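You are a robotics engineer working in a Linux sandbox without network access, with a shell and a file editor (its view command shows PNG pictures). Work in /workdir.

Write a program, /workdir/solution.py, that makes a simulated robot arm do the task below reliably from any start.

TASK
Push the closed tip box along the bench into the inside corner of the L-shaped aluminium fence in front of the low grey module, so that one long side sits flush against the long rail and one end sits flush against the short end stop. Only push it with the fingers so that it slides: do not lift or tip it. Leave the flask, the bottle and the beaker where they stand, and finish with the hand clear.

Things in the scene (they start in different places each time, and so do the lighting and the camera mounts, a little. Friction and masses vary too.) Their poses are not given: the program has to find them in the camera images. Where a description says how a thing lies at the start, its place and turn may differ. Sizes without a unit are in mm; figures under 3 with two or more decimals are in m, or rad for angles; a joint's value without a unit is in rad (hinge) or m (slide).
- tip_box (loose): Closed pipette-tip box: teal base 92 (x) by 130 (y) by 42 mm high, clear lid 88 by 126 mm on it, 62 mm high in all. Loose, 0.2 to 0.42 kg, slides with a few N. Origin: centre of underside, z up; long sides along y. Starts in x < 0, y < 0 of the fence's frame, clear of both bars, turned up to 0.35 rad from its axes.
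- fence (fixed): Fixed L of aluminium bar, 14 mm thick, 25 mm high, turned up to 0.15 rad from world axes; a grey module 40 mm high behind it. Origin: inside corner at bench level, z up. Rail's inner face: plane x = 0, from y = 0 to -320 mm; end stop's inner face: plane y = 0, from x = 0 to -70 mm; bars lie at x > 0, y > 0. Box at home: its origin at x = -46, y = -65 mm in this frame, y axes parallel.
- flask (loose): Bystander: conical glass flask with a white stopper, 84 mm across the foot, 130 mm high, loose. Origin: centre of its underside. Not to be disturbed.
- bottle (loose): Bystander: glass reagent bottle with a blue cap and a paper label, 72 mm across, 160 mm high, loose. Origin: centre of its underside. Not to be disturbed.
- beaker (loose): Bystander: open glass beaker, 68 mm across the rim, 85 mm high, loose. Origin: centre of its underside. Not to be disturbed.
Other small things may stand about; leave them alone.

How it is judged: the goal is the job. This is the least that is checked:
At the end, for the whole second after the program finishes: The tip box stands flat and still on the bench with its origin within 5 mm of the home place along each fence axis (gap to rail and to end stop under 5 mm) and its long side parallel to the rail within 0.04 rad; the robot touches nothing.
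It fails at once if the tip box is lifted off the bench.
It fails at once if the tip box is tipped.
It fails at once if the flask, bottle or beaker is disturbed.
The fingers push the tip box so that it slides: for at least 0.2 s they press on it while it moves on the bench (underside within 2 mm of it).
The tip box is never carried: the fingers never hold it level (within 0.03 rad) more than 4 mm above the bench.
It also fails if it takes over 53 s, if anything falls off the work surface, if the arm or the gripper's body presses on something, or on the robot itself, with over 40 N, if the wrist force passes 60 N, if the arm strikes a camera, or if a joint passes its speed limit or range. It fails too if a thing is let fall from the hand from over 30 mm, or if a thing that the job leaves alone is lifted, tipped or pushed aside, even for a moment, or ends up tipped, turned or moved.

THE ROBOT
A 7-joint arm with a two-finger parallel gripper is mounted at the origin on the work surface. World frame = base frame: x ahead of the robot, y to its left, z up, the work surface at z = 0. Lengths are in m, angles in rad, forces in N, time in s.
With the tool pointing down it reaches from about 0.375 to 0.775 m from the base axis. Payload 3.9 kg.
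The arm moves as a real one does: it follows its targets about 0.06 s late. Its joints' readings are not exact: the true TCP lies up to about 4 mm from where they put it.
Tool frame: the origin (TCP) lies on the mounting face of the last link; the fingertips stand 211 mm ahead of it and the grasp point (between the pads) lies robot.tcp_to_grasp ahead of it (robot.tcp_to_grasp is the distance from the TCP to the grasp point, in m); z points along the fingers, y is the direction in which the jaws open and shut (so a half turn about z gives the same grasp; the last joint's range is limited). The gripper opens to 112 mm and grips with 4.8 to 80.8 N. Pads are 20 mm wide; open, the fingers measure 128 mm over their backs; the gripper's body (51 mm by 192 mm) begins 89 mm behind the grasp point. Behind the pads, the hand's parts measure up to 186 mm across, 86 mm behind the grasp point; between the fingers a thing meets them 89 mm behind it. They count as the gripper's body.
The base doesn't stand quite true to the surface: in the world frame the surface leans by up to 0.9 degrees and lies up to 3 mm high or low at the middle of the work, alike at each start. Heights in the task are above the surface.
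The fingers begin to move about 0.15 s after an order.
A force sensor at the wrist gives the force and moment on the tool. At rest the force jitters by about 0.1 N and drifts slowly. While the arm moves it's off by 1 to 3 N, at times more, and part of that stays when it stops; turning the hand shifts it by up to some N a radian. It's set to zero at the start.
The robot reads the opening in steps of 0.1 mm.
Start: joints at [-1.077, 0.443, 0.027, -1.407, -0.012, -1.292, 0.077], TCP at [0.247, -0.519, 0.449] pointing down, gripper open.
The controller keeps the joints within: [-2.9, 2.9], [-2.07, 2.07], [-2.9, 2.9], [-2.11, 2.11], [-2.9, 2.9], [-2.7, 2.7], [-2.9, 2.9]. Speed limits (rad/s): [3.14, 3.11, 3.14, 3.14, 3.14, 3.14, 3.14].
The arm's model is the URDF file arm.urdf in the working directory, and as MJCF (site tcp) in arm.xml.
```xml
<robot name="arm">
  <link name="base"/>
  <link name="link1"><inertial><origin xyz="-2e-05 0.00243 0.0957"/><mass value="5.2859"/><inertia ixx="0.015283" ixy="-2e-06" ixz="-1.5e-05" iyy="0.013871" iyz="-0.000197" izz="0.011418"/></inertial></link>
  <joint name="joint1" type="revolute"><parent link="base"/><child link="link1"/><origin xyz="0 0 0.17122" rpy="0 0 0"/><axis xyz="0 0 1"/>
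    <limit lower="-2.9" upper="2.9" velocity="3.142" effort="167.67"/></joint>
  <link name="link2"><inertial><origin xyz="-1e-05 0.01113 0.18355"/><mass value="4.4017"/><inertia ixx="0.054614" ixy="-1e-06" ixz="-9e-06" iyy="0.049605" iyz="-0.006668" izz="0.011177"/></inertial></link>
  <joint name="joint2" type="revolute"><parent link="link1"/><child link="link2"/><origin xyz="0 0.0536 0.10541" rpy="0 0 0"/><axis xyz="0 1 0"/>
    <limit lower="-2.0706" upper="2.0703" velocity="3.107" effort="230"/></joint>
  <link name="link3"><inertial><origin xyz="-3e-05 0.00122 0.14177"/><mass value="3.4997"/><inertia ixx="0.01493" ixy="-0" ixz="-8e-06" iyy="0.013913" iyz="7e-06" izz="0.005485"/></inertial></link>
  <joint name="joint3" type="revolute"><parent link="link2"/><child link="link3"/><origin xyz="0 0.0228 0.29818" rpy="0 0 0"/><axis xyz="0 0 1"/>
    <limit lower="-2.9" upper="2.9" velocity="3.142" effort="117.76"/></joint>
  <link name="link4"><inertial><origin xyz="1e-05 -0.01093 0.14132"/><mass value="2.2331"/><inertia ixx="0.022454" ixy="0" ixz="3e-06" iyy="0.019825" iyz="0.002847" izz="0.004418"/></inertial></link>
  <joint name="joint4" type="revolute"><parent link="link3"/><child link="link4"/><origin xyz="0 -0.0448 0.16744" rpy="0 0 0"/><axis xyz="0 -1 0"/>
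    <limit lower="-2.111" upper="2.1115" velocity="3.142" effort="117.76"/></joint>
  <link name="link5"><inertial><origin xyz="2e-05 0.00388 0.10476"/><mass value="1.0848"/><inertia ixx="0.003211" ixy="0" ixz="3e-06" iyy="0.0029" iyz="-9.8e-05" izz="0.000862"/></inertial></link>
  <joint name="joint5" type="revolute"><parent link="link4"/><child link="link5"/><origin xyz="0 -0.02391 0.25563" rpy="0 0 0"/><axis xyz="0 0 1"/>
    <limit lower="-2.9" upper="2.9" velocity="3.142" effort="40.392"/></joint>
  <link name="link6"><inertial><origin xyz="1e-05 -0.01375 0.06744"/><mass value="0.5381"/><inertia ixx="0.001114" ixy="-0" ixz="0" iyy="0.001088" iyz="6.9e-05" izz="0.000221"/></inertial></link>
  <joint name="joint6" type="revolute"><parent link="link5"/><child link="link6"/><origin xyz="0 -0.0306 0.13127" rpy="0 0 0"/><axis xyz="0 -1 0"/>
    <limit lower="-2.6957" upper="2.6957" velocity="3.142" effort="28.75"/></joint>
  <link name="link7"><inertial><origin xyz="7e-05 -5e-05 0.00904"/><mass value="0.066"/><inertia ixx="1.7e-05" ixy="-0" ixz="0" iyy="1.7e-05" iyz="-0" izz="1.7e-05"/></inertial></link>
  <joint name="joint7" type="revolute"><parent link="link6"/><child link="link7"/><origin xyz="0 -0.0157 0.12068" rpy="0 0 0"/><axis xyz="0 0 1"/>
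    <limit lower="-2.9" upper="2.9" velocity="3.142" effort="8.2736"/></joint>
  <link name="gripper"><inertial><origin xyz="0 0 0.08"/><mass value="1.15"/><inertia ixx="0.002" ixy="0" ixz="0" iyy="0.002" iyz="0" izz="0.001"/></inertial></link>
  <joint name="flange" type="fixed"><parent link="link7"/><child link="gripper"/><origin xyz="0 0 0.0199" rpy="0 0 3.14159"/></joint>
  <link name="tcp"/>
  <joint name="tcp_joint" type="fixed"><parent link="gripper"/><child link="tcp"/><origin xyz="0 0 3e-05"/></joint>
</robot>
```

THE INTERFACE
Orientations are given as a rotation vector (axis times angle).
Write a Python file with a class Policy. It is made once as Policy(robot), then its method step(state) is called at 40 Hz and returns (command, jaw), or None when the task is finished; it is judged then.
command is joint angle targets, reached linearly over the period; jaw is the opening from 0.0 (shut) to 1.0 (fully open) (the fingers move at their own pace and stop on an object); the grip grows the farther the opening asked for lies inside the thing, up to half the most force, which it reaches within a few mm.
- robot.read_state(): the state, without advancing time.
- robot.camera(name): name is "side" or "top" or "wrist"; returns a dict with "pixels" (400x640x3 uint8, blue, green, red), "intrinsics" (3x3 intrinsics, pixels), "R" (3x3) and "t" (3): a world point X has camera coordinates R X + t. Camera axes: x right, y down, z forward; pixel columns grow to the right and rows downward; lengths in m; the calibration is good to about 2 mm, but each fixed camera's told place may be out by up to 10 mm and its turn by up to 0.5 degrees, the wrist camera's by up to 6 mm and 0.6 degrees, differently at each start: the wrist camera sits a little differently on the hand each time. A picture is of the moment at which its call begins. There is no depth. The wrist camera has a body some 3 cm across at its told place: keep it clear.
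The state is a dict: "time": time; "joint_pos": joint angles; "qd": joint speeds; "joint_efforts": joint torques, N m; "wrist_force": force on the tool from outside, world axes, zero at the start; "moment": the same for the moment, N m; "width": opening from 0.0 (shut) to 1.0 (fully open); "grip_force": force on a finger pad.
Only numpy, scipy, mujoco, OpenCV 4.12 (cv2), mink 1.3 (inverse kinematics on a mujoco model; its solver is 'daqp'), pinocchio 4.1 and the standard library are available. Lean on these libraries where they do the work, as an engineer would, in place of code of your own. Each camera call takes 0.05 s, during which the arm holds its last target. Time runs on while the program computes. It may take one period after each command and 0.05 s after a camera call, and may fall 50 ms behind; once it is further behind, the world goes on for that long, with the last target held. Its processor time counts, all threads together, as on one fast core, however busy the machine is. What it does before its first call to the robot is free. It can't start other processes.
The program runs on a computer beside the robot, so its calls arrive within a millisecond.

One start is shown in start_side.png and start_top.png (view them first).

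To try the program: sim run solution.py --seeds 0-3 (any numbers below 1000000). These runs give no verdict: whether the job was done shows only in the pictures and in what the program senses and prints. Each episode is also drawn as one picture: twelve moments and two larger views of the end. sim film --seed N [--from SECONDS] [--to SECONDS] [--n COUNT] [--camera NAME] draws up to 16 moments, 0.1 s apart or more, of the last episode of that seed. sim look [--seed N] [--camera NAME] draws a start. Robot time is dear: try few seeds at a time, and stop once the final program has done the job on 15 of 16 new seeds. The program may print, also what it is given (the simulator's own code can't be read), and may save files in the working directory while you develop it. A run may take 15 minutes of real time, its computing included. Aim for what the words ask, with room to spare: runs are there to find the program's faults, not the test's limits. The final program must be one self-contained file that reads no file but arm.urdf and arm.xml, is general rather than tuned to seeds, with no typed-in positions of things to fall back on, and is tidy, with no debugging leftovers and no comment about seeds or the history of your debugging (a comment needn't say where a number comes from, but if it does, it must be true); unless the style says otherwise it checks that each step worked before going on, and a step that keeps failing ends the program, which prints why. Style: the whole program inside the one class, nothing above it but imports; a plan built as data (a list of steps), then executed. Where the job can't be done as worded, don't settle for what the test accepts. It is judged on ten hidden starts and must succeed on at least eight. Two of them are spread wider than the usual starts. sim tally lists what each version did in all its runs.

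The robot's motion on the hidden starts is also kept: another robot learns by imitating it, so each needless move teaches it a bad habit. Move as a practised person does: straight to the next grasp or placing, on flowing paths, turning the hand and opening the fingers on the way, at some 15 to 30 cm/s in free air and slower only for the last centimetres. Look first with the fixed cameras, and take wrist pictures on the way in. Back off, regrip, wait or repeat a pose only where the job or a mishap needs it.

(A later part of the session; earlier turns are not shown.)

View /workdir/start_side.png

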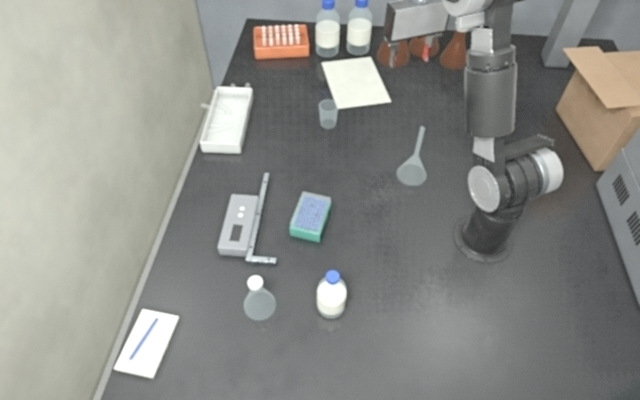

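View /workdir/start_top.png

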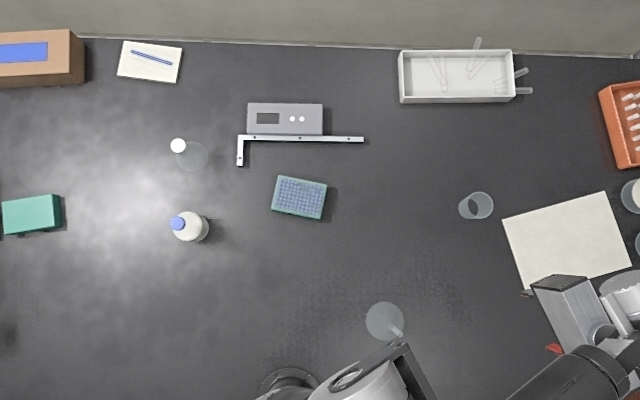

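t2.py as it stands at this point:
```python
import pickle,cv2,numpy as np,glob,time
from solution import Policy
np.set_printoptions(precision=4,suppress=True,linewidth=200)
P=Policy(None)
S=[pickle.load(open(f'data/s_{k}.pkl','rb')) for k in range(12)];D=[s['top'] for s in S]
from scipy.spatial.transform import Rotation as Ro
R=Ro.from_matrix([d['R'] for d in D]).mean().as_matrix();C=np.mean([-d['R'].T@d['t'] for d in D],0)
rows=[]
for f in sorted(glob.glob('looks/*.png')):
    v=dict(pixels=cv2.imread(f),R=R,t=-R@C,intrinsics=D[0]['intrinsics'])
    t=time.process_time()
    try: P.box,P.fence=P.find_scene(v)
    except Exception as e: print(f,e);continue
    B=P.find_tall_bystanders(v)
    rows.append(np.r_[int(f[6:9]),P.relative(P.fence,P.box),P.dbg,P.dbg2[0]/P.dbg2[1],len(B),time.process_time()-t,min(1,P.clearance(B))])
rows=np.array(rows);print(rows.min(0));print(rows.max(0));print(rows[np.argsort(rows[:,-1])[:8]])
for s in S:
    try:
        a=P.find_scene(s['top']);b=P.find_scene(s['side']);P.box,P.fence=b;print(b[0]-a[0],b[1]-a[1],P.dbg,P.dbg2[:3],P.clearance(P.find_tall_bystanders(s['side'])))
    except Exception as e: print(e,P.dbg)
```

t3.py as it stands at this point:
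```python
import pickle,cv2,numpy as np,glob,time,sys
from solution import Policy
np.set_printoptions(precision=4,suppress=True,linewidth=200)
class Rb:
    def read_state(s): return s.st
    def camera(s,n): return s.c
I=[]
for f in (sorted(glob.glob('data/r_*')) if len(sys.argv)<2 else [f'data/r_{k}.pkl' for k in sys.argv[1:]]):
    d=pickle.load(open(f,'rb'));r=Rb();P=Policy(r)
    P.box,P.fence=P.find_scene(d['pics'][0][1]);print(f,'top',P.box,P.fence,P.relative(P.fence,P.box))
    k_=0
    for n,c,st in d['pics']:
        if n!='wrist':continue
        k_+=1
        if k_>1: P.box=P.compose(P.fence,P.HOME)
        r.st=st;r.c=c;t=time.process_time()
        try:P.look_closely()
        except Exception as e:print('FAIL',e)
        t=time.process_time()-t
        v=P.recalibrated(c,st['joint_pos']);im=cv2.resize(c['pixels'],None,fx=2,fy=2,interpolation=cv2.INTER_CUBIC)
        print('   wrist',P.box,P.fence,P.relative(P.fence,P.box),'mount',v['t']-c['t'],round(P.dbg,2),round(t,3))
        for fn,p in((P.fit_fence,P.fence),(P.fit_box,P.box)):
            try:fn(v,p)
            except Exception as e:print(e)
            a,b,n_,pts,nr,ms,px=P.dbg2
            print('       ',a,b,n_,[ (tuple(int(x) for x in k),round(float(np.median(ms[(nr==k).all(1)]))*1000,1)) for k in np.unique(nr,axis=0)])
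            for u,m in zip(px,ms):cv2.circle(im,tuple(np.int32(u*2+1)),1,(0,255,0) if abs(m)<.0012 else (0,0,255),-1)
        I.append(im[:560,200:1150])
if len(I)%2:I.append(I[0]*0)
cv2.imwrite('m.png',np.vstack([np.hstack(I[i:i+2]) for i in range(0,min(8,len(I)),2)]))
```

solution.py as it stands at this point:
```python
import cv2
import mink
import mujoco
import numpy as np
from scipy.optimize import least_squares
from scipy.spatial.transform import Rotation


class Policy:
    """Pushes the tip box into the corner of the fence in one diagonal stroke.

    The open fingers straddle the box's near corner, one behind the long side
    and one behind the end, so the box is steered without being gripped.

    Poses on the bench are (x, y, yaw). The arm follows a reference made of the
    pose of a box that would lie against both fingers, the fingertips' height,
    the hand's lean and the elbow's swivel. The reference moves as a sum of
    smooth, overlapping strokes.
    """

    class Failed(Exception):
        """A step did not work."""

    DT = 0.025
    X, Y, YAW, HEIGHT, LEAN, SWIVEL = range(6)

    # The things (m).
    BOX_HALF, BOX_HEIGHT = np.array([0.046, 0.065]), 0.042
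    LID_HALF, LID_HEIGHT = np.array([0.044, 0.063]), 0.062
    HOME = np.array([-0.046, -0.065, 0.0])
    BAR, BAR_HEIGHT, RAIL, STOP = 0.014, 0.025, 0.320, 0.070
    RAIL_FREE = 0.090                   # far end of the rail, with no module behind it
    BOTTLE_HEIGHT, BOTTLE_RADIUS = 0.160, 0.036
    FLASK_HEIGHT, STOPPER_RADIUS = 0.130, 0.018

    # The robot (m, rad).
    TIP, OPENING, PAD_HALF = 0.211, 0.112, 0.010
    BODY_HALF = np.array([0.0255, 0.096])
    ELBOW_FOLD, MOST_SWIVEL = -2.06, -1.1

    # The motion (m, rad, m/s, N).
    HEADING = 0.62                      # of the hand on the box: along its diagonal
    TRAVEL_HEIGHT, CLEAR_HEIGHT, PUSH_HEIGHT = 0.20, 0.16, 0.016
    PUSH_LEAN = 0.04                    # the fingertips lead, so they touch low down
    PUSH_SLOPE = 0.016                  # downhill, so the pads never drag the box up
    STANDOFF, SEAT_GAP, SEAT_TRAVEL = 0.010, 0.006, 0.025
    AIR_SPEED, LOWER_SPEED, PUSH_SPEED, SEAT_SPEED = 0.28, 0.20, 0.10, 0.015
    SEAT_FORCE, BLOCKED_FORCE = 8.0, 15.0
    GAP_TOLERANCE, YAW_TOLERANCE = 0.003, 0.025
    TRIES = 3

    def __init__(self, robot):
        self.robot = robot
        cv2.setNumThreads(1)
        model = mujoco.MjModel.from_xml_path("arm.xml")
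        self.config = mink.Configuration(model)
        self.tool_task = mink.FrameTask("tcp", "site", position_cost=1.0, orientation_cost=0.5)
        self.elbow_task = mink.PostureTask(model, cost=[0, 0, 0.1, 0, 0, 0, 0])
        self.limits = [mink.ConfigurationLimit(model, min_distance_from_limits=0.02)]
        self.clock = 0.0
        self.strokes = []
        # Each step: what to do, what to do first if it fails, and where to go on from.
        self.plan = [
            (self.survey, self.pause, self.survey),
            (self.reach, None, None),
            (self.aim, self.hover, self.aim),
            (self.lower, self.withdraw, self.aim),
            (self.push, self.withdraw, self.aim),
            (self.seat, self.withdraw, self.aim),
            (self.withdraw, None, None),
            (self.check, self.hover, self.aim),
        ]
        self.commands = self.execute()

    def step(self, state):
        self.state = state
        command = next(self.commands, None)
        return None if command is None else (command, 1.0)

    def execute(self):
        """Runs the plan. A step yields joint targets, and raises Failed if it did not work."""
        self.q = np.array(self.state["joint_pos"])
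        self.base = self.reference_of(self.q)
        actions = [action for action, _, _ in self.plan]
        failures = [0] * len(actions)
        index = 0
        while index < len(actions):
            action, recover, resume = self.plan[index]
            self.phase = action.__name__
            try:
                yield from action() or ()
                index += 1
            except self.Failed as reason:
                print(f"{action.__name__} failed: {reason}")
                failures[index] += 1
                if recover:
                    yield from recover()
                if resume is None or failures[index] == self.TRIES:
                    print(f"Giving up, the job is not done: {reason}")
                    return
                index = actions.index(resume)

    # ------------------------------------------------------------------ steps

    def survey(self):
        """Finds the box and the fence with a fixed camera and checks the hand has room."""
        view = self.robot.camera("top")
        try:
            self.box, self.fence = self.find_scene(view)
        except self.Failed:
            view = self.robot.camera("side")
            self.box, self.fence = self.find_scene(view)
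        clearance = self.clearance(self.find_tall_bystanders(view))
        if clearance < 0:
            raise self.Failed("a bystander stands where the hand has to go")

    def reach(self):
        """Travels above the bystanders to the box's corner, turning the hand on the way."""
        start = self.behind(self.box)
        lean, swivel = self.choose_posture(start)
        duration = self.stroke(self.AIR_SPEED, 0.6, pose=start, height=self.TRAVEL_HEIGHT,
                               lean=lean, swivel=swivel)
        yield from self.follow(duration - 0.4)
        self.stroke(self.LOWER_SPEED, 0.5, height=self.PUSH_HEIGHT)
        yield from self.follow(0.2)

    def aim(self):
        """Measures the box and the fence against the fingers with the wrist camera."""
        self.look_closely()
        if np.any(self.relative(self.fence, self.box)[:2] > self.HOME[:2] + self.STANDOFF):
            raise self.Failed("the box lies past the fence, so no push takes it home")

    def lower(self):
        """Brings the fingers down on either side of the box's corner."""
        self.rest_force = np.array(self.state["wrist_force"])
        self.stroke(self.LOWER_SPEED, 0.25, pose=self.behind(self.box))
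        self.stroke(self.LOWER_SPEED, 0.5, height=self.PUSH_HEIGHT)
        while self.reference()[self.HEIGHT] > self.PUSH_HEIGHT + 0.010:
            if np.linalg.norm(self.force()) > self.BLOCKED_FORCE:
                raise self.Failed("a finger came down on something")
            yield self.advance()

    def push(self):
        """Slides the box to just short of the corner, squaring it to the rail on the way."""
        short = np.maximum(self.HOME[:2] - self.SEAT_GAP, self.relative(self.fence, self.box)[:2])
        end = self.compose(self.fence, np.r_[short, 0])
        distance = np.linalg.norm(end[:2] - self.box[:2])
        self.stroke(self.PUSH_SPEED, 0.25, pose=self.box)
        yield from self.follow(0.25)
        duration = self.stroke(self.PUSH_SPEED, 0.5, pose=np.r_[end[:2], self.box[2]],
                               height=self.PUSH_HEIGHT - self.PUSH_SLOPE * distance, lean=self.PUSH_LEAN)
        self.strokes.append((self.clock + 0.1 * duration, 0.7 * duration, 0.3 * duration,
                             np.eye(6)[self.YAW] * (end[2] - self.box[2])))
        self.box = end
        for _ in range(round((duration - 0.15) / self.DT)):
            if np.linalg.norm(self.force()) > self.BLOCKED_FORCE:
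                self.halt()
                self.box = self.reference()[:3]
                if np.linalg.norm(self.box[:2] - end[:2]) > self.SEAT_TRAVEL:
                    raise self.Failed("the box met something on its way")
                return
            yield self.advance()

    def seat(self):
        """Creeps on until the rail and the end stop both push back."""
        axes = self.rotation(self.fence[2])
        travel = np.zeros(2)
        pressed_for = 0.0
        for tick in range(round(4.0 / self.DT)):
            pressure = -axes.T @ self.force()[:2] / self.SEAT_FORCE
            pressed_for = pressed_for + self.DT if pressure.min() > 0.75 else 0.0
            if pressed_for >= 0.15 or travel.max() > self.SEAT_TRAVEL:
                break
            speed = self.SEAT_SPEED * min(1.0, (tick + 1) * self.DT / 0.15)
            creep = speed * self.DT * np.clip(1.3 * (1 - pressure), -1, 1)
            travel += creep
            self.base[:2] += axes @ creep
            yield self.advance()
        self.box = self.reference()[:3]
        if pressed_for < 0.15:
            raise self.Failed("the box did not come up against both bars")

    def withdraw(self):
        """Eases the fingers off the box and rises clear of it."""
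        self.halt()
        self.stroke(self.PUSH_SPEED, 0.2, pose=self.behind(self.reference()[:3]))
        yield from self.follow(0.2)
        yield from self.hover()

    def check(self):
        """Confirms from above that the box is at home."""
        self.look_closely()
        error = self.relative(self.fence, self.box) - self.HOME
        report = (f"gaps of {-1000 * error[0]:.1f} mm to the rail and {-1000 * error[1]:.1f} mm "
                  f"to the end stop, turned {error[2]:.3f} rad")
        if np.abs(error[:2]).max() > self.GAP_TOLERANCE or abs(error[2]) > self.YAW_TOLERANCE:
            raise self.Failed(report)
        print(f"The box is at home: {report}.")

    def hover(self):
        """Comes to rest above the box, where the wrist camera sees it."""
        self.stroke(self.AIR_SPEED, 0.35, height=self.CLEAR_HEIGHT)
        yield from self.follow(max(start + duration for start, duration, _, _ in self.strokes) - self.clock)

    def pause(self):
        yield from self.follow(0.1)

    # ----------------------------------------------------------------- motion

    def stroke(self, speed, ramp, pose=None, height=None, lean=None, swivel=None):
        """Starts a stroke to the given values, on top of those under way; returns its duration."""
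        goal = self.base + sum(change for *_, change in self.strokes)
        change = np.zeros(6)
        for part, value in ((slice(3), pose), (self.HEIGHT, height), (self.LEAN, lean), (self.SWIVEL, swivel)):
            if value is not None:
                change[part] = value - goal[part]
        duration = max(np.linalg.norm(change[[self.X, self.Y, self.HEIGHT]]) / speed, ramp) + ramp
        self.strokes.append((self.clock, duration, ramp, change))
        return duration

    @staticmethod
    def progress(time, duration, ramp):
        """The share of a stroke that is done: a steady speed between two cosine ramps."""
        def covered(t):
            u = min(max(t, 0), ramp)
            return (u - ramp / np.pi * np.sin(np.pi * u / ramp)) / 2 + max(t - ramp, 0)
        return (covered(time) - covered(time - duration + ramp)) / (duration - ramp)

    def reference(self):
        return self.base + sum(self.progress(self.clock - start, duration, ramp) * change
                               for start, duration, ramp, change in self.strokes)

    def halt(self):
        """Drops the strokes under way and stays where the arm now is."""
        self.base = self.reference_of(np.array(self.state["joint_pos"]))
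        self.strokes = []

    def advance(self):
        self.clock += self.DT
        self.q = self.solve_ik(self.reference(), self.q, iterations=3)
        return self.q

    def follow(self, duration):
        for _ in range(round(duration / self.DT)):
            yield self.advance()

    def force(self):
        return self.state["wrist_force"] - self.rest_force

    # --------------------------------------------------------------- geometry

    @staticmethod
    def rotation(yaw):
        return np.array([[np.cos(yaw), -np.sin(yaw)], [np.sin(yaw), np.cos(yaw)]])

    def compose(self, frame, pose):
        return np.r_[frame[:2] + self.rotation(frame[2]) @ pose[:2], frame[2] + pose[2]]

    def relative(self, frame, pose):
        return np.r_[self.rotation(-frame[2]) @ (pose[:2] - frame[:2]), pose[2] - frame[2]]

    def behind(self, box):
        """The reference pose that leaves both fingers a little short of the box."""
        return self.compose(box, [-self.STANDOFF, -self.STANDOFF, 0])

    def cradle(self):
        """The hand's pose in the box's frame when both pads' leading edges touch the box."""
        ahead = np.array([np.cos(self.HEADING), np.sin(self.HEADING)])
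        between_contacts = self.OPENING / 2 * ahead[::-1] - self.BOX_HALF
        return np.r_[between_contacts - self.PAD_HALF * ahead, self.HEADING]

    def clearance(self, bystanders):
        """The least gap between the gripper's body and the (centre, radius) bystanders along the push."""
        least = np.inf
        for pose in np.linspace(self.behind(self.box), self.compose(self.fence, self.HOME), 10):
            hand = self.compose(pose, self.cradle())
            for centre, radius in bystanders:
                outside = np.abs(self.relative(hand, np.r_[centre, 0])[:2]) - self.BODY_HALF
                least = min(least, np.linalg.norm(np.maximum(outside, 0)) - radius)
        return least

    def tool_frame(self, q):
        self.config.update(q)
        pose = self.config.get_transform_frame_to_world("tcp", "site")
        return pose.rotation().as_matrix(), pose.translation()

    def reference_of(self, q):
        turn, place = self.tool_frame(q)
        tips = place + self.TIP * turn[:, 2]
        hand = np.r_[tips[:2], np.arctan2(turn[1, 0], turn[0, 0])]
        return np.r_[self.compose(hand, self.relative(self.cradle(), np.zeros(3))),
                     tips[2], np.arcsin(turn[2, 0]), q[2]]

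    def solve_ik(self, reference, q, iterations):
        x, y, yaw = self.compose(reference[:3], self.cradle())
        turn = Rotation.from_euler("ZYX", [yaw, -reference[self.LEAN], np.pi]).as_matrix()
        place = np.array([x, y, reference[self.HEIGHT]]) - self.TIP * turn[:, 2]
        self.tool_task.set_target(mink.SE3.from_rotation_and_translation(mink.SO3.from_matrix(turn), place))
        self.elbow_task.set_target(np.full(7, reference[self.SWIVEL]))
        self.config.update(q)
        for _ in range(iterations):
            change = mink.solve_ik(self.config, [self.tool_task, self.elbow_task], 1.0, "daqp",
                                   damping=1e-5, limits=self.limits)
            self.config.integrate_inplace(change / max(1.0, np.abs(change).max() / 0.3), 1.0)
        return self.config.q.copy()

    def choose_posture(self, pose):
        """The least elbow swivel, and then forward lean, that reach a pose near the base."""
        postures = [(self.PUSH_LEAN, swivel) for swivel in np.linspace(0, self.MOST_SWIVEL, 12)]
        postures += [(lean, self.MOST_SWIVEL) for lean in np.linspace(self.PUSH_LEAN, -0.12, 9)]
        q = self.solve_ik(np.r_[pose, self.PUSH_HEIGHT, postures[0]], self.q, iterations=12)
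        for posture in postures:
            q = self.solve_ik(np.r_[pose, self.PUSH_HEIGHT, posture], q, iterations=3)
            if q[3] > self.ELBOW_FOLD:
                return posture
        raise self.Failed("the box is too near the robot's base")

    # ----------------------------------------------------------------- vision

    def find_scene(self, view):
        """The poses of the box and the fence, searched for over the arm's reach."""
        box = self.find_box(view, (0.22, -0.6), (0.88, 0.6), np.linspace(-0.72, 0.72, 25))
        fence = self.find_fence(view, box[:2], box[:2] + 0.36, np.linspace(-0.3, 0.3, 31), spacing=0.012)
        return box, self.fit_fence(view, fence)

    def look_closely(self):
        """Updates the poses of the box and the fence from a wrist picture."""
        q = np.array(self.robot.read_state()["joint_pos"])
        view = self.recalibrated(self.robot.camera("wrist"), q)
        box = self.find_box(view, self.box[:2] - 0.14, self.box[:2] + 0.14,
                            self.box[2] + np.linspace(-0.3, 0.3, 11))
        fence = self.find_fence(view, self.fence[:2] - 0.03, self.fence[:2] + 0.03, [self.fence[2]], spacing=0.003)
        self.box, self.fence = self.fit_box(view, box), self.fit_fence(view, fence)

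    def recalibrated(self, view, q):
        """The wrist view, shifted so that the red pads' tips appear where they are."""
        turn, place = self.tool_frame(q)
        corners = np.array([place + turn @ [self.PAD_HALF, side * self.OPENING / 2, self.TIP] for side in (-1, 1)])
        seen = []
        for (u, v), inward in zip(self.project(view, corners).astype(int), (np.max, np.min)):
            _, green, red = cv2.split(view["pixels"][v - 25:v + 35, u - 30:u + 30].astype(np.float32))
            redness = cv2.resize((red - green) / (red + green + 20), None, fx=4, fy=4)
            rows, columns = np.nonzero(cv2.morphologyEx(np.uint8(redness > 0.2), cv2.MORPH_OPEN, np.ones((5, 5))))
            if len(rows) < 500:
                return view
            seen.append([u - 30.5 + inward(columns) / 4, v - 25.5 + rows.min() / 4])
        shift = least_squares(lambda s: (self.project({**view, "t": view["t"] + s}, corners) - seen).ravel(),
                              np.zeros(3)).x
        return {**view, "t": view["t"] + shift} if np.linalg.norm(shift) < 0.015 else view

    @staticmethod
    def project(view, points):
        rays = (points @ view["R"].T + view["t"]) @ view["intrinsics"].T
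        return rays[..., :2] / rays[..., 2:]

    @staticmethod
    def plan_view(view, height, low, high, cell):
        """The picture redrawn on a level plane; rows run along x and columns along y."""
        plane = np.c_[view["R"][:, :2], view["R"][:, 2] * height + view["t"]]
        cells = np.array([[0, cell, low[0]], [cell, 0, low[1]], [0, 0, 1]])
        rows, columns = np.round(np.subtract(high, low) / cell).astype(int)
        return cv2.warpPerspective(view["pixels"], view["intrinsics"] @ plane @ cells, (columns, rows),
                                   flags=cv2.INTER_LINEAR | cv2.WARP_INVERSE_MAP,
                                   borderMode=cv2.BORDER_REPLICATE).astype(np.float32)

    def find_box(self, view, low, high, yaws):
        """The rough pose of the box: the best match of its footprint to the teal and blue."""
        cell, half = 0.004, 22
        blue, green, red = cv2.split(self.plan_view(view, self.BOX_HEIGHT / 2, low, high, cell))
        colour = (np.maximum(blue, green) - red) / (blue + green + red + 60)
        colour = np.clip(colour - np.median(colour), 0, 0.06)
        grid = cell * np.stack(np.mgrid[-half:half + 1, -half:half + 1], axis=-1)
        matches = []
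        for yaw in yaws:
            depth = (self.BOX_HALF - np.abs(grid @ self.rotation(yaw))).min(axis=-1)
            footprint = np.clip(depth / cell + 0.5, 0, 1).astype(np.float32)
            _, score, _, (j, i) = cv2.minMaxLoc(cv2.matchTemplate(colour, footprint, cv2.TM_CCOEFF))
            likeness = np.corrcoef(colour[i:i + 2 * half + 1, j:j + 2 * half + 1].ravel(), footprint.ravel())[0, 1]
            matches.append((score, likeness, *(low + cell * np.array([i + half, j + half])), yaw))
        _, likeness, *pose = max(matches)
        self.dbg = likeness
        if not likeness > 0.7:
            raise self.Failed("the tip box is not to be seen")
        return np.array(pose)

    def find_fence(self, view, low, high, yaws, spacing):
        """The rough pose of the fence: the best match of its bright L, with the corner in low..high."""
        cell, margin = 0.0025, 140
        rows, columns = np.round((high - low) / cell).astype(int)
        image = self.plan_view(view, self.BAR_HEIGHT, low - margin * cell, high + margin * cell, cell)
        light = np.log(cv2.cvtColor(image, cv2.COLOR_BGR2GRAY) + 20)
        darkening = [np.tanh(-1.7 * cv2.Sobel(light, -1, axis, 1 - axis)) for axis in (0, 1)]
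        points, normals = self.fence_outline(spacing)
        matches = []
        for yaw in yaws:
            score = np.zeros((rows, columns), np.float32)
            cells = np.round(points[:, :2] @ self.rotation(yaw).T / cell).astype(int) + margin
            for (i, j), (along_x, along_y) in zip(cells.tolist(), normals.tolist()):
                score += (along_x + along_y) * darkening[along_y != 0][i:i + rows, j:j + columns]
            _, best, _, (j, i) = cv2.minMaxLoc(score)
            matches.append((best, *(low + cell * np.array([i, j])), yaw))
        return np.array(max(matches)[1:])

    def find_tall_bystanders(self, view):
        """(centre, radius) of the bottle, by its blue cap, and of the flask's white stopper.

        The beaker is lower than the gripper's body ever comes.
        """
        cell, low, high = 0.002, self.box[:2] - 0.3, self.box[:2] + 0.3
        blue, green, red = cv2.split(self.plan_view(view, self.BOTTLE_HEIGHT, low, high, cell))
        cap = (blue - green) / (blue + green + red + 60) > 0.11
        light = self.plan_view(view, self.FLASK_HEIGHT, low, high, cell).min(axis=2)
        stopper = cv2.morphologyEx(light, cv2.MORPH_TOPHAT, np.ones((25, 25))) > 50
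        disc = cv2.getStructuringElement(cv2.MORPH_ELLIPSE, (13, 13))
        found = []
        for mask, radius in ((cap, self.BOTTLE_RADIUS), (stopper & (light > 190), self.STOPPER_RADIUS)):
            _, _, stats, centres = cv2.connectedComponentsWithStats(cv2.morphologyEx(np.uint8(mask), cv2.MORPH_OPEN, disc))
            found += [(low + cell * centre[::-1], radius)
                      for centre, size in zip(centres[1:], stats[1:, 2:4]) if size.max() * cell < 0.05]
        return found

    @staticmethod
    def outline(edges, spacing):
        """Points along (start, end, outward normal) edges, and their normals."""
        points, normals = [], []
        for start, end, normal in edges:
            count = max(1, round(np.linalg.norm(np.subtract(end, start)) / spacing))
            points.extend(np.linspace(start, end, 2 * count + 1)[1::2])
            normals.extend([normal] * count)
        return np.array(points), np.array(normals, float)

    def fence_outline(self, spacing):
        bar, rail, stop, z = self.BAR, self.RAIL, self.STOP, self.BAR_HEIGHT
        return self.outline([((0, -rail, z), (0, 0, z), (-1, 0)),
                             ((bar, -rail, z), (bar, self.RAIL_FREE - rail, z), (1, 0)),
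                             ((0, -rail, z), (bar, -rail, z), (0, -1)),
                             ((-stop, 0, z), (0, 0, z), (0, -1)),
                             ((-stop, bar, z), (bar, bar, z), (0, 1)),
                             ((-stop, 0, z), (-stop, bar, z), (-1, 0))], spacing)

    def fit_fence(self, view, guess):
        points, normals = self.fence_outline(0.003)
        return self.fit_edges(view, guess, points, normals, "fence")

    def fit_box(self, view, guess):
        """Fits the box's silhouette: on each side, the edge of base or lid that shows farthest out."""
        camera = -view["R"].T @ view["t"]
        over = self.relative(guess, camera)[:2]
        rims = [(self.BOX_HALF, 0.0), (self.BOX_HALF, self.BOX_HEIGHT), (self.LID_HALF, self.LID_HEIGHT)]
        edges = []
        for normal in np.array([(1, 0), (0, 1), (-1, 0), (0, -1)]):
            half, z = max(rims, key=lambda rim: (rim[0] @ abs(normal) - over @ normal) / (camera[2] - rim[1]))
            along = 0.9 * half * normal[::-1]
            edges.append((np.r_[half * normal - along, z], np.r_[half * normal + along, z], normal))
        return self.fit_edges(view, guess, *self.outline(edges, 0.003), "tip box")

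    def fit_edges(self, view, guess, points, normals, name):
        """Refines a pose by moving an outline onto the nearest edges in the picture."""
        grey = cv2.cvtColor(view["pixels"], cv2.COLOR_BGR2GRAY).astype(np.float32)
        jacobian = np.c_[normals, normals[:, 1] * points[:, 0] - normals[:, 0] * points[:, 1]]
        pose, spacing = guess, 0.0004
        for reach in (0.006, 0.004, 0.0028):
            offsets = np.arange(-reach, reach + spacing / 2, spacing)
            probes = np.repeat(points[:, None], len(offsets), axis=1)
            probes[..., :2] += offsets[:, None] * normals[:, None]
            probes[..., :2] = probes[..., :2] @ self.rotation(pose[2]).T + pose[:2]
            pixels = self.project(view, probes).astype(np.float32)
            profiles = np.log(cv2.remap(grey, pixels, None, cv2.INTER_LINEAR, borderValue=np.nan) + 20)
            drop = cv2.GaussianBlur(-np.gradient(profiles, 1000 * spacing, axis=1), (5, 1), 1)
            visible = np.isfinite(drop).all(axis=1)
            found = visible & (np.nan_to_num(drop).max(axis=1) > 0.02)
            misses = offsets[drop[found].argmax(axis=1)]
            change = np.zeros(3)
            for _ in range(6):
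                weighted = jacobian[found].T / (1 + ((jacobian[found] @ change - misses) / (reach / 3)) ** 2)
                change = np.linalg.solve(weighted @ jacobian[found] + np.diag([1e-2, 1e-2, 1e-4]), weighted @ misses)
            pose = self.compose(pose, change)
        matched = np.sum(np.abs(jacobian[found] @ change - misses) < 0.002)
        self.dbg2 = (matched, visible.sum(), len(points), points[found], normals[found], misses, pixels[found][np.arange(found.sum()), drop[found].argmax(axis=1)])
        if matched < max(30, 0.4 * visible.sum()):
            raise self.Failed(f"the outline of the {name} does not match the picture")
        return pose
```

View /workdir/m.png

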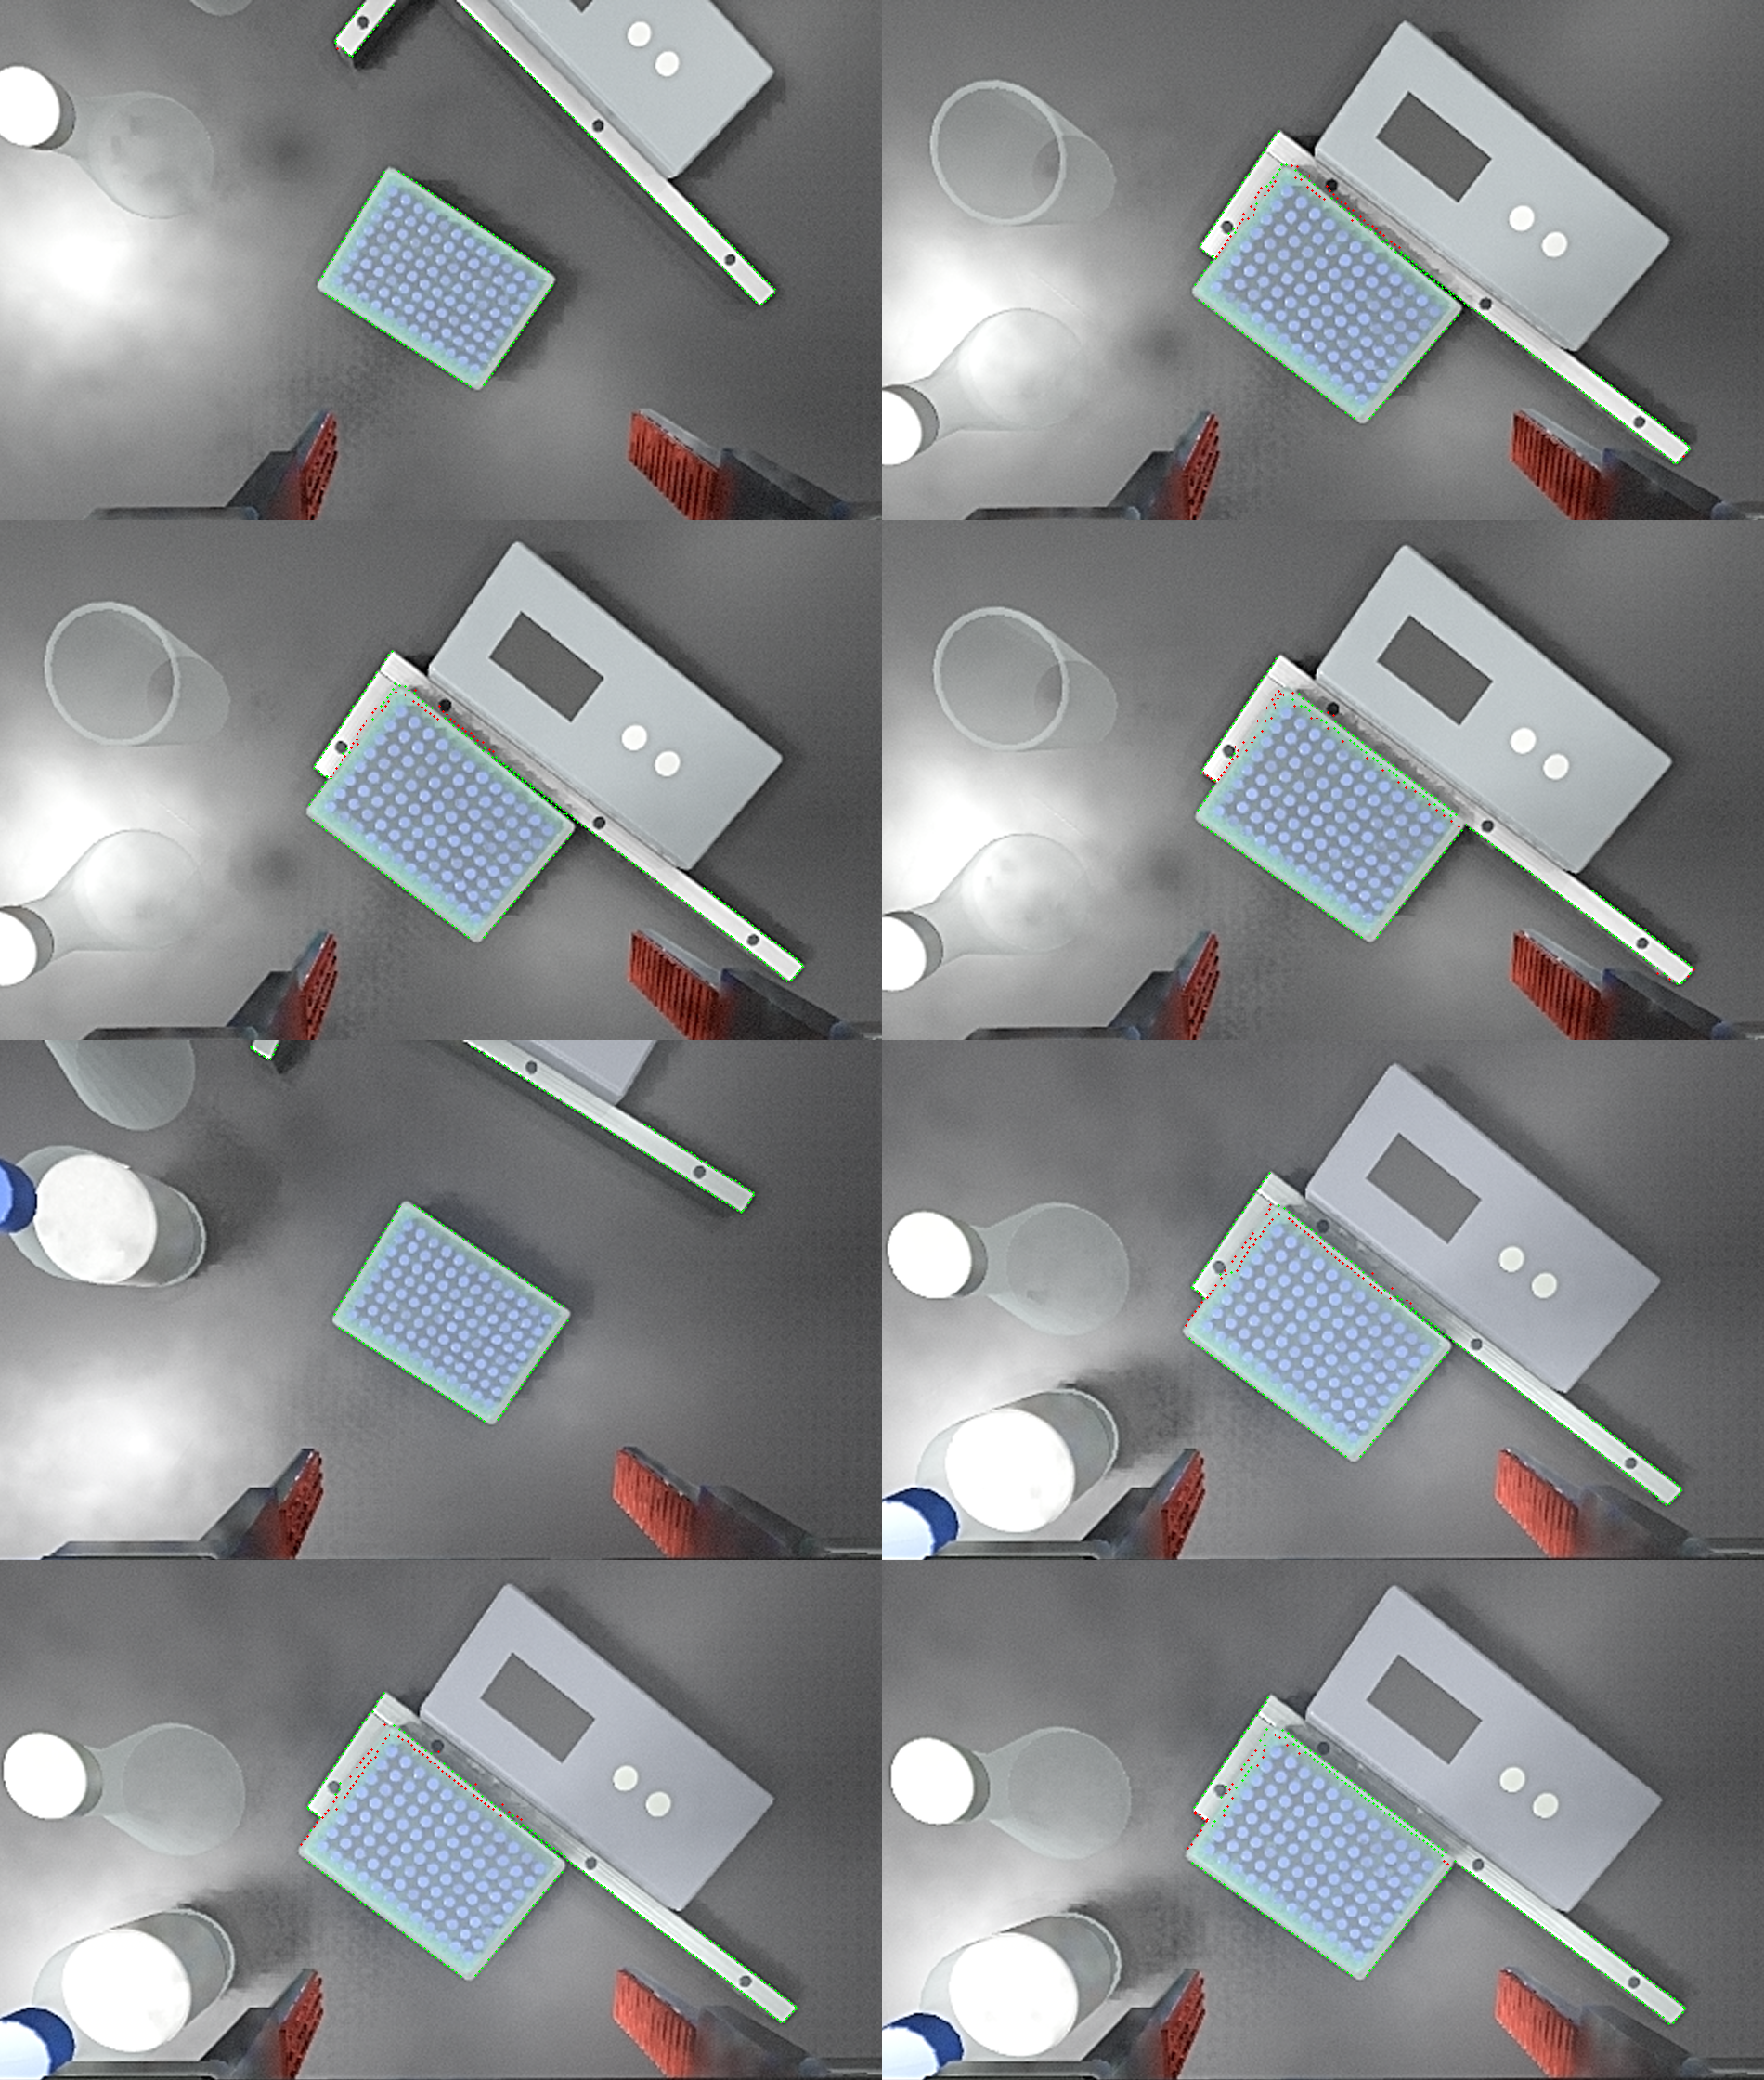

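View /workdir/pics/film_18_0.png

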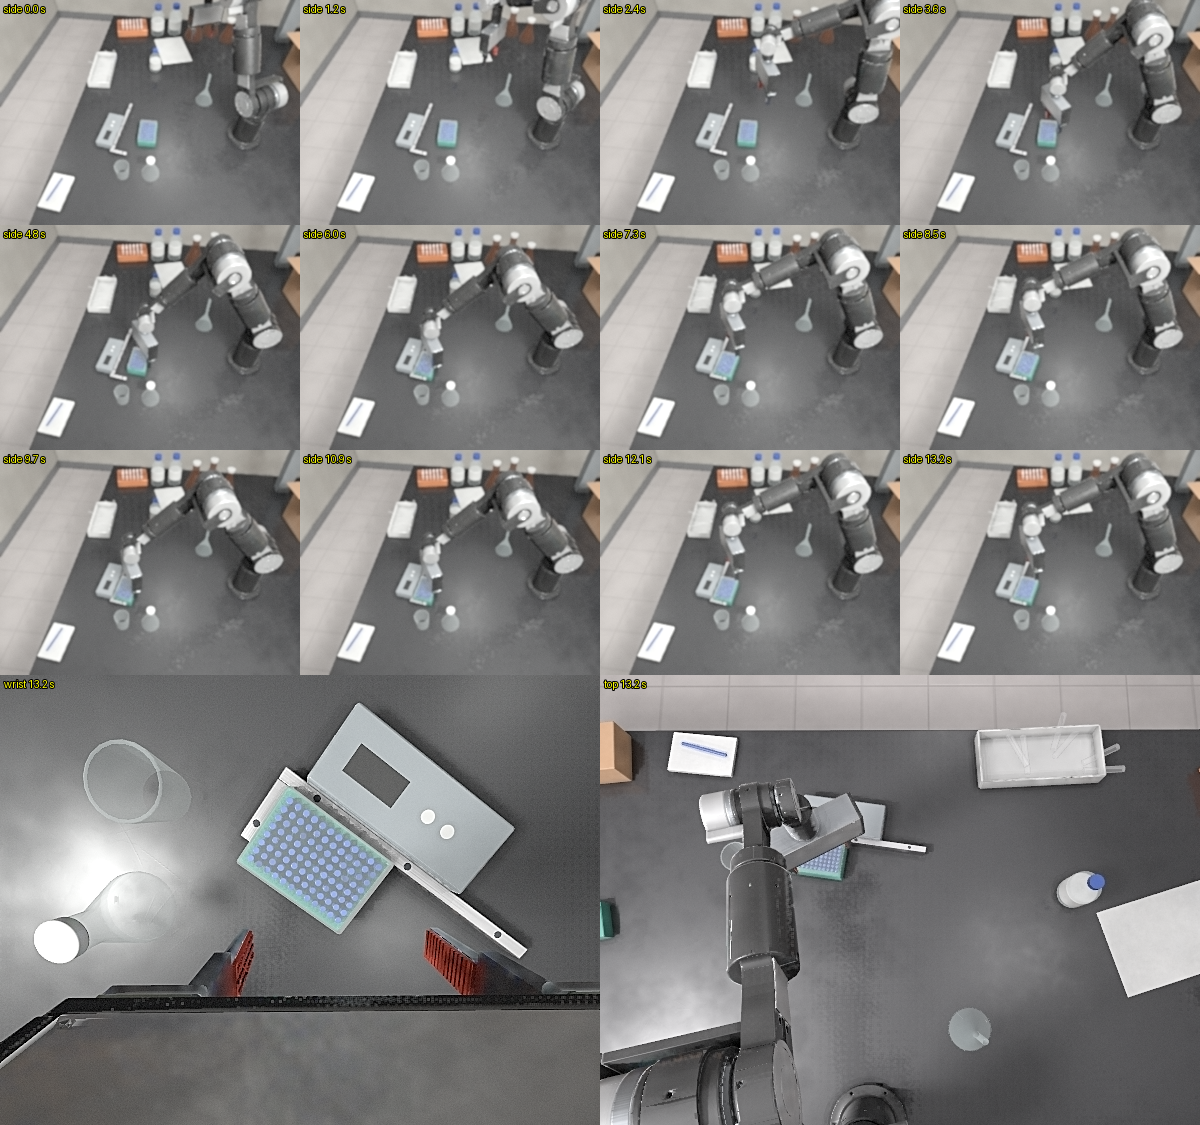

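```bash
cd /workdir; export OMP_NUM_THREADS=1 OPENBLAS_NUM_THREADS=1
cat > ed.py <<'E'
s=open('solution.py').read()
def rep(a,b):
    global s
    assert s.count(a)==1,a
    s=s.replace(a,b)
def between(a,b,new):
    global s
    i=s.index(a);j=s.index(b,i) if b else len(s)
    s=s[:i]+new+s[j:]
def save(): open('solution.py','w').write(s)
E
python - <<'E'
from ed import *
rep("""    STANDOFF, SEAT_GAP, SEAT_TRAVEL = 0.010, 0.006, 0.025
""","""    STANDOFF, SEAT_TRAVEL = 0.010, 0.025
    SEAT_GAP = np.array([0.005, 0.008])  # the rail is met first, then the end stop
""")
rep("""    SEAT_FORCE, BLOCKED_FORCE = 8.0, 15.0
""","""    SEAT_FORCE, BLOCKED_FORCE = np.array([8.0, 9.0]), 15.0
    YAW_YIELD, SQUARE_MOMENT = 0.4, 0.08  # rad/s per N m; N m
""")
rep("(self.check, self.hover, self.aim)","(self.check, None, self.aim)")
between("    def lower","    def check",'''    def lower(self):
        """Brings the fingers down on either side of the box's corner."""
        self.wrench_zero = self.wrench_reading()
        self.stroke(self.LOWER_SPEED, 0.25, pose=self.behind(self.box))
        self.stroke(self.LOWER_SPEED, 0.5, height=self.PUSH_HEIGHT)
        while self.reference()[self.HEIGHT] > self.PUSH_HEIGHT + 0.010:
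            if self.blocked():
                self.halt()
                raise self.Failed("a finger came down on something")
            yield self.advance()

    def push(self):
        """Slides the box to just short of the corner, squaring it to the rail on the way."""
        short = np.maximum(self.HOME[:2] - self.SEAT_GAP, self.relative(self.fence, self.box)[:2])
        end = self.compose(self.fence, np.r_[short, 0])
        distance = np.linalg.norm(end[:2] - self.box[:2])
        self.stroke(self.PUSH_SPEED, 0.25, pose=self.box)
        yield from self.follow(0.25)
        duration = self.stroke(self.PUSH_SPEED, 0.5, pose=np.r_[end[:2], self.box[2]],
                               height=self.PUSH_HEIGHT - self.PUSH_SLOPE * distance, lean=self.PUSH_LEAN)
        self.strokes.append((self.clock + 0.1 * duration, 0.7 * duration, 0.3 * duration,
                             np.eye(6)[self.YAW] * (end[2] - self.box[2])))
        readings = []
        for _ in range(round((duration - 0.2) / self.DT)):
            self.box = self.reference()[:3]
            if self.blocked():
                self.halt()
                if np.linalg.norm(self.box[:2] - end[:2]) > self.SEAT_TRAVEL:
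                    raise self.Failed("the box met something on its way")
                return
            readings.append(self.wrench_reading())
            yield self.advance()
        if distance > self.SEAT_TRAVEL:  # turning the hand has shifted the sensor's zero
            self.wrench_zero = np.median(readings[-12:], axis=0)

    def seat(self):
        """Creeps on, letting the bars turn box and hand, until both push back squarely."""
        axes = self.rotation(self.fence[2])
        travel = np.zeros(2)
        seated_for = 0.0
        for tick in range(round(4.0 / self.DT)):
            self.box = self.reference()[:3]
            force, moment = self.load_on_box()
            pressure = -axes.T @ force / self.SEAT_FORCE
            seated = pressure.min() > 0.75 and abs(moment) < self.SQUARE_MOMENT
            seated_for = seated_for + self.DT if seated else 0.0
            if seated_for >= 0.15:
                return
            if travel.max() > self.SEAT_TRAVEL:
                break
            speed = self.SEAT_SPEED * min(1.0, (tick + 1) * self.DT / 0.15)
            creep = self.DT * speed * np.clip(1.3 * (1 - pressure), -1, 1)
            turn = self.DT * np.clip(self.YAW_YIELD * moment, -0.15, 0.15) if pressure.max() > 0.2 else 0.0
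            travel += creep
            self.base[:3] += np.r_[axes @ creep, turn]
            yield self.advance()
        raise self.Failed("the box did not come up square against both bars")

    def withdraw(self):
        """Eases the fingers off the box and rises clear of it."""
        self.stroke(self.PUSH_SPEED, 0.2, pose=self.behind(self.reference()[:3]))
        yield from self.follow(0.175)
        yield from self.hover()

''')
between("    def force","    # ------",'''    def wrench_reading(self):
        return np.r_[self.state["wrist_force"], self.state["moment"]]

    def blocked(self):
        return np.linalg.norm((self.wrench_reading() - self.wrench_zero)[:3]) > self.BLOCKED_FORCE

    def load_on_box(self):
        """The level force on the hand, and its moment about the upright through the box's centre."""
        wrench = self.wrench_reading() - self.wrench_zero
        lever = self.tool_frame(self.q)[1][:2] - self.box[:2]
        return wrench[:2], wrench[5] + lever[0] * wrench[1] - lever[1] * wrench[0]

''')
rep("return box, self.fit_fence(view, fence)","return box, self.fit_fence(view, fence, box)")
rep("self.fit_box(view, box), self.fit_fence(view, fence)","self.fit_box(view, box, fence), self.fit_fence(view, fence, box)")
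between("    def fit_fence","        camera = ",'''    def fit_fence(self, view, guess, box):
        """Fits the top of the bars, leaving out the edges that the box may hide."""
        points, normals = self.fence_outline(0.003)
        box = self.relative(guess, box)
        from_box = np.abs((points[:, :2] - box[:2]) @ self.rotation(box[2])) - self.BOX_HALF
        free = (from_box.max(axis=1) > 0.015) | (normals.max(axis=1) > 0)
        return self.fit_edges(view, guess, points[free], normals[free], "fence")

    def fit_box(self, view, guess, fence):
        """Fits the box's silhouette, where it shows against the bench and not against a bar.

        On each side the silhouette is the edge of the base or lid that shows farthest out.
        """
''')
rep('''        return self.fit_edges(view, guess, *self.outline(edges, 0.003), "tip box")
''','''        points, normals = self.outline(edges, 0.003)
        box = self.relative(fence, guess)
        x, y = (points[:, :2] @ self.rotation(box[2]).T + box[:2]).T
        free = (x < -0.012) & ((y < -0.012) | (x < -self.STOP - 0.005))
        return self.fit_edges(view, guess, points[free], normals[free], "tip box")
''')
rep('''            visible = np.isfinite''','''            drop = np.maximum(drop, -0.3 * drop)  # in a glare the bench is the brighter side
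            visible = np.isfinite''')
save()
E
sed -i 's/for fn,p in((P.fit_fence,P.fence),(P.fit_box,P.box))/for fn,p,o in((P.fit_fence,P.fence,P.box),(P.fit_box,P.box,P.fence))/; s/try:fn(v,p)/try:fn(v,p,o)/' t3.py
python t3.py 6684 4245; python t2.py | head -3; cat solution.py hook.py > dev.py; sim run dev.py --seeds 0-2;  sim run dev.py --seeds 11
```

```text
data/r_6684.pkl top [0.512 0.068 0.   ] [ 0.6738  0.183  -0.1438] [-0.1437 -0.137   0.1438]
   wrist [0.512  0.0652 0.0217] [ 0.6688  0.1813 -0.1326] [-0.1402 -0.1358  0.1543] mount [ 0.0017  0.0064 -0.0008] 0.97 0.053
        160 160 198 [((-1, 0), 0.0), ((0, -1), 0.4), ((0, 1), 0.4), ((1, 0), 0.4)]
        128 128 128 [((-1, 0), 0.0), ((0, -1), -0.4), ((0, 1), -0.4), ((1, 0), 0.0)]
   wrist [ 0.6149  0.1238 -0.1724] [ 0.671   0.1811 -0.1367] [-0.0478 -0.0644 -0.0357] mount [ 0.0017  0.0064 -0.0008] 0.94 0.055
        121 121 121 [((-1, 0), 0.0), ((0, -1), 0.4), ((0, 1), 0.0), ((1, 0), 0.0)]
        66 66 66 [((-1, 0), 0.0), ((0, -1), 0.0), ((0, 1), -1.2)]
   wrist [ 0.615   0.1237 -0.1732] [ 0.6712  0.181  -0.1373] [-0.0478 -0.0644 -0.0359] mount [ 0.0017  0.0065 -0.0008] 0.95 0.051
        121 121 121 [((-1, 0), 0.0), ((0, -1), 0.4), ((0, 1), 0.0), ((1, 0), 0.0)]
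        67 67 67 [((-1, 0), 0.0), ((0, -1), 0.0), ((0, 1), -1.2)]
   wrist [ 0.6168  0.1242 -0.1401] [ 0.6711  0.181  -0.137 ] [-0.046  -0.0637 -0.0031] mount [ 0.0017  0.0064 -0.0008] 0.95 0.052
        121 122 122 [((-1, 0), 0.0), ((0, -1), 0.4), ((0, 1), 0.0), ((1, 0), 0.0)]
        65 65 65 [((-1, 0), 0.0), ((0, -1), 0.0), ((0, 1), -1.2)]
data/r_4245.pkl top [0.472 0.068 0.06 ] [0.5984 0.2693 0.1413] [-0.1535 -0.1815 -0.0813]
   wrist [0.4832 0.0553 0.0775] [0.61   0.255  0.1496] [-0.1552 -0.1786 -0.0721] mount [-0.0037  0.006  -0.0005] 0.96 0.054
        116 116 198 [((-1, 0), 0.0), ((0, -1), -0.4), ((0, 1), -0.4), ((1, 0), 0.0)]
        128 128 128 [((-1, 0), -0.4), ((0, -1), -0.8), ((0, 1), -0.8), ((1, 0), -0.4)]
   wrist [0.5757 0.1867 0.1133] [0.6133 0.2556 0.1417] [-0.0469 -0.0629 -0.0284] mount [-0.004   0.0061 -0.0011] 0.96 0.053
        122 122 122 [((-1, 0), 0.0), ((0, -1), 0.0), ((0, 1), 0.0), ((1, 0), 0.0)]
        63 66 66 [((-1, 0), 0.0), ((0, -1), 0.0), ((0, 1), -2.8)]
   wrist [0.5758 0.1868 0.1149] [0.6133 0.2559 0.1422] [-0.0469 -0.0631 -0.0273] mount [-0.0038  0.0063 -0.0008] 0.96 0.05
        122 122 122 [((-1, 0), 0.0), ((0, -1), 0.4), ((0, 1), 0.0), ((1, 0), 0.0)]
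        63 66 66 [((-1, 0), 0.0), ((0, -1), 0.0), ((0, 1), -2.0)]
   wrist [0.577  0.1875 0.1393] [0.6134 0.2558 0.1419] [-0.0457 -0.0625 -0.0026] mount [-0.0038  0.0062 -0.0008] 0.96 0.06
        122 122 122 [((-1, 0), 0.0), ((0, -1), 0.4), ((0, 1), 0.0), ((1, 0), 0.0)]
        63 65 65 [((-1, 0), 0.0), ((0, -1), 0.0), ((0, 1), -2.4)]
[100.      -0.1699  -0.2222  -0.3839   0.9103   0.6717   0.       0.0708   0.0102]
[199.      -0.1344  -0.1284   0.3544   0.9594   0.8838   3.       0.1098   1.    ]
[[160.      -0.1455  -0.1829  -0.3839   0.9431   0.7727   1.       0.0712   0.0102]
seed 0: ran (26.02 s)
  peaks (forces smoothed over 0.04 s; joint_speed as a share of its limit): {'wrist_N': 15.85, 'joint_speed': 0.2}
  printed:
    seat failed: the box did not come up square against both bars
    seat failed: the box did not come up square against both bars
    seat failed: the box did not come up square against both bars
    Giving up, the job is not done: the box did not come up square against both bars
    saved 6684
seed 1: ran (26.35 s)
  peaks (forces smoothed over 0.04 s; joint_speed as a share of its limit): {'wrist_N': 16.61, 'joint_speed': 0.22}
  printed:
    seat failed: the box did not come up square against both bars
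    seat failed: the box did not come up square against both bars
    seat failed: the box did not come up square against both bars
    Giving up, the job is not done: the box did not come up square against both bars
    saved 4245
seed 2: ran (25.7 s)
  peaks (forces smoothed over 0.04 s; joint_speed as a share of its limit): {'wrist_N': 16.3, 'joint_speed': 0.2}
  printed:
    seat failed: the box did not come up square against both bars
    seat failed: the box did not come up square against both bars
    seat failed: the box did not come up square against both bars
    Giving up, the job is not done: the box did not come up square against both bars
    saved 7703
seed 0 drawn, picture: /workdir/pics/film_21_0.png
seed 1 drawn, picture: /workdir/pics/film_21_1.png
seed 2 drawn, picture: /workdir/pics/film_21_2.png
3 run
seed 11: ran (26.05 s)
  peaks (forces smoothed over 0.04 s; joint_speed as a share of its limit): {'wrist_N': 16.24, 'joint_speed': 0.36}
  printed:
    seat failed: the box did not come up square against both bars
    seat failed: the box did not come up square against both bars
    seat failed: the box did not come up square against both bars
    Giving up, the job is not done: the box did not come up square against both bars
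    saved 4726
seed 11 drawn, picture: /workdir/pics/film_22_11.png
1 run
```

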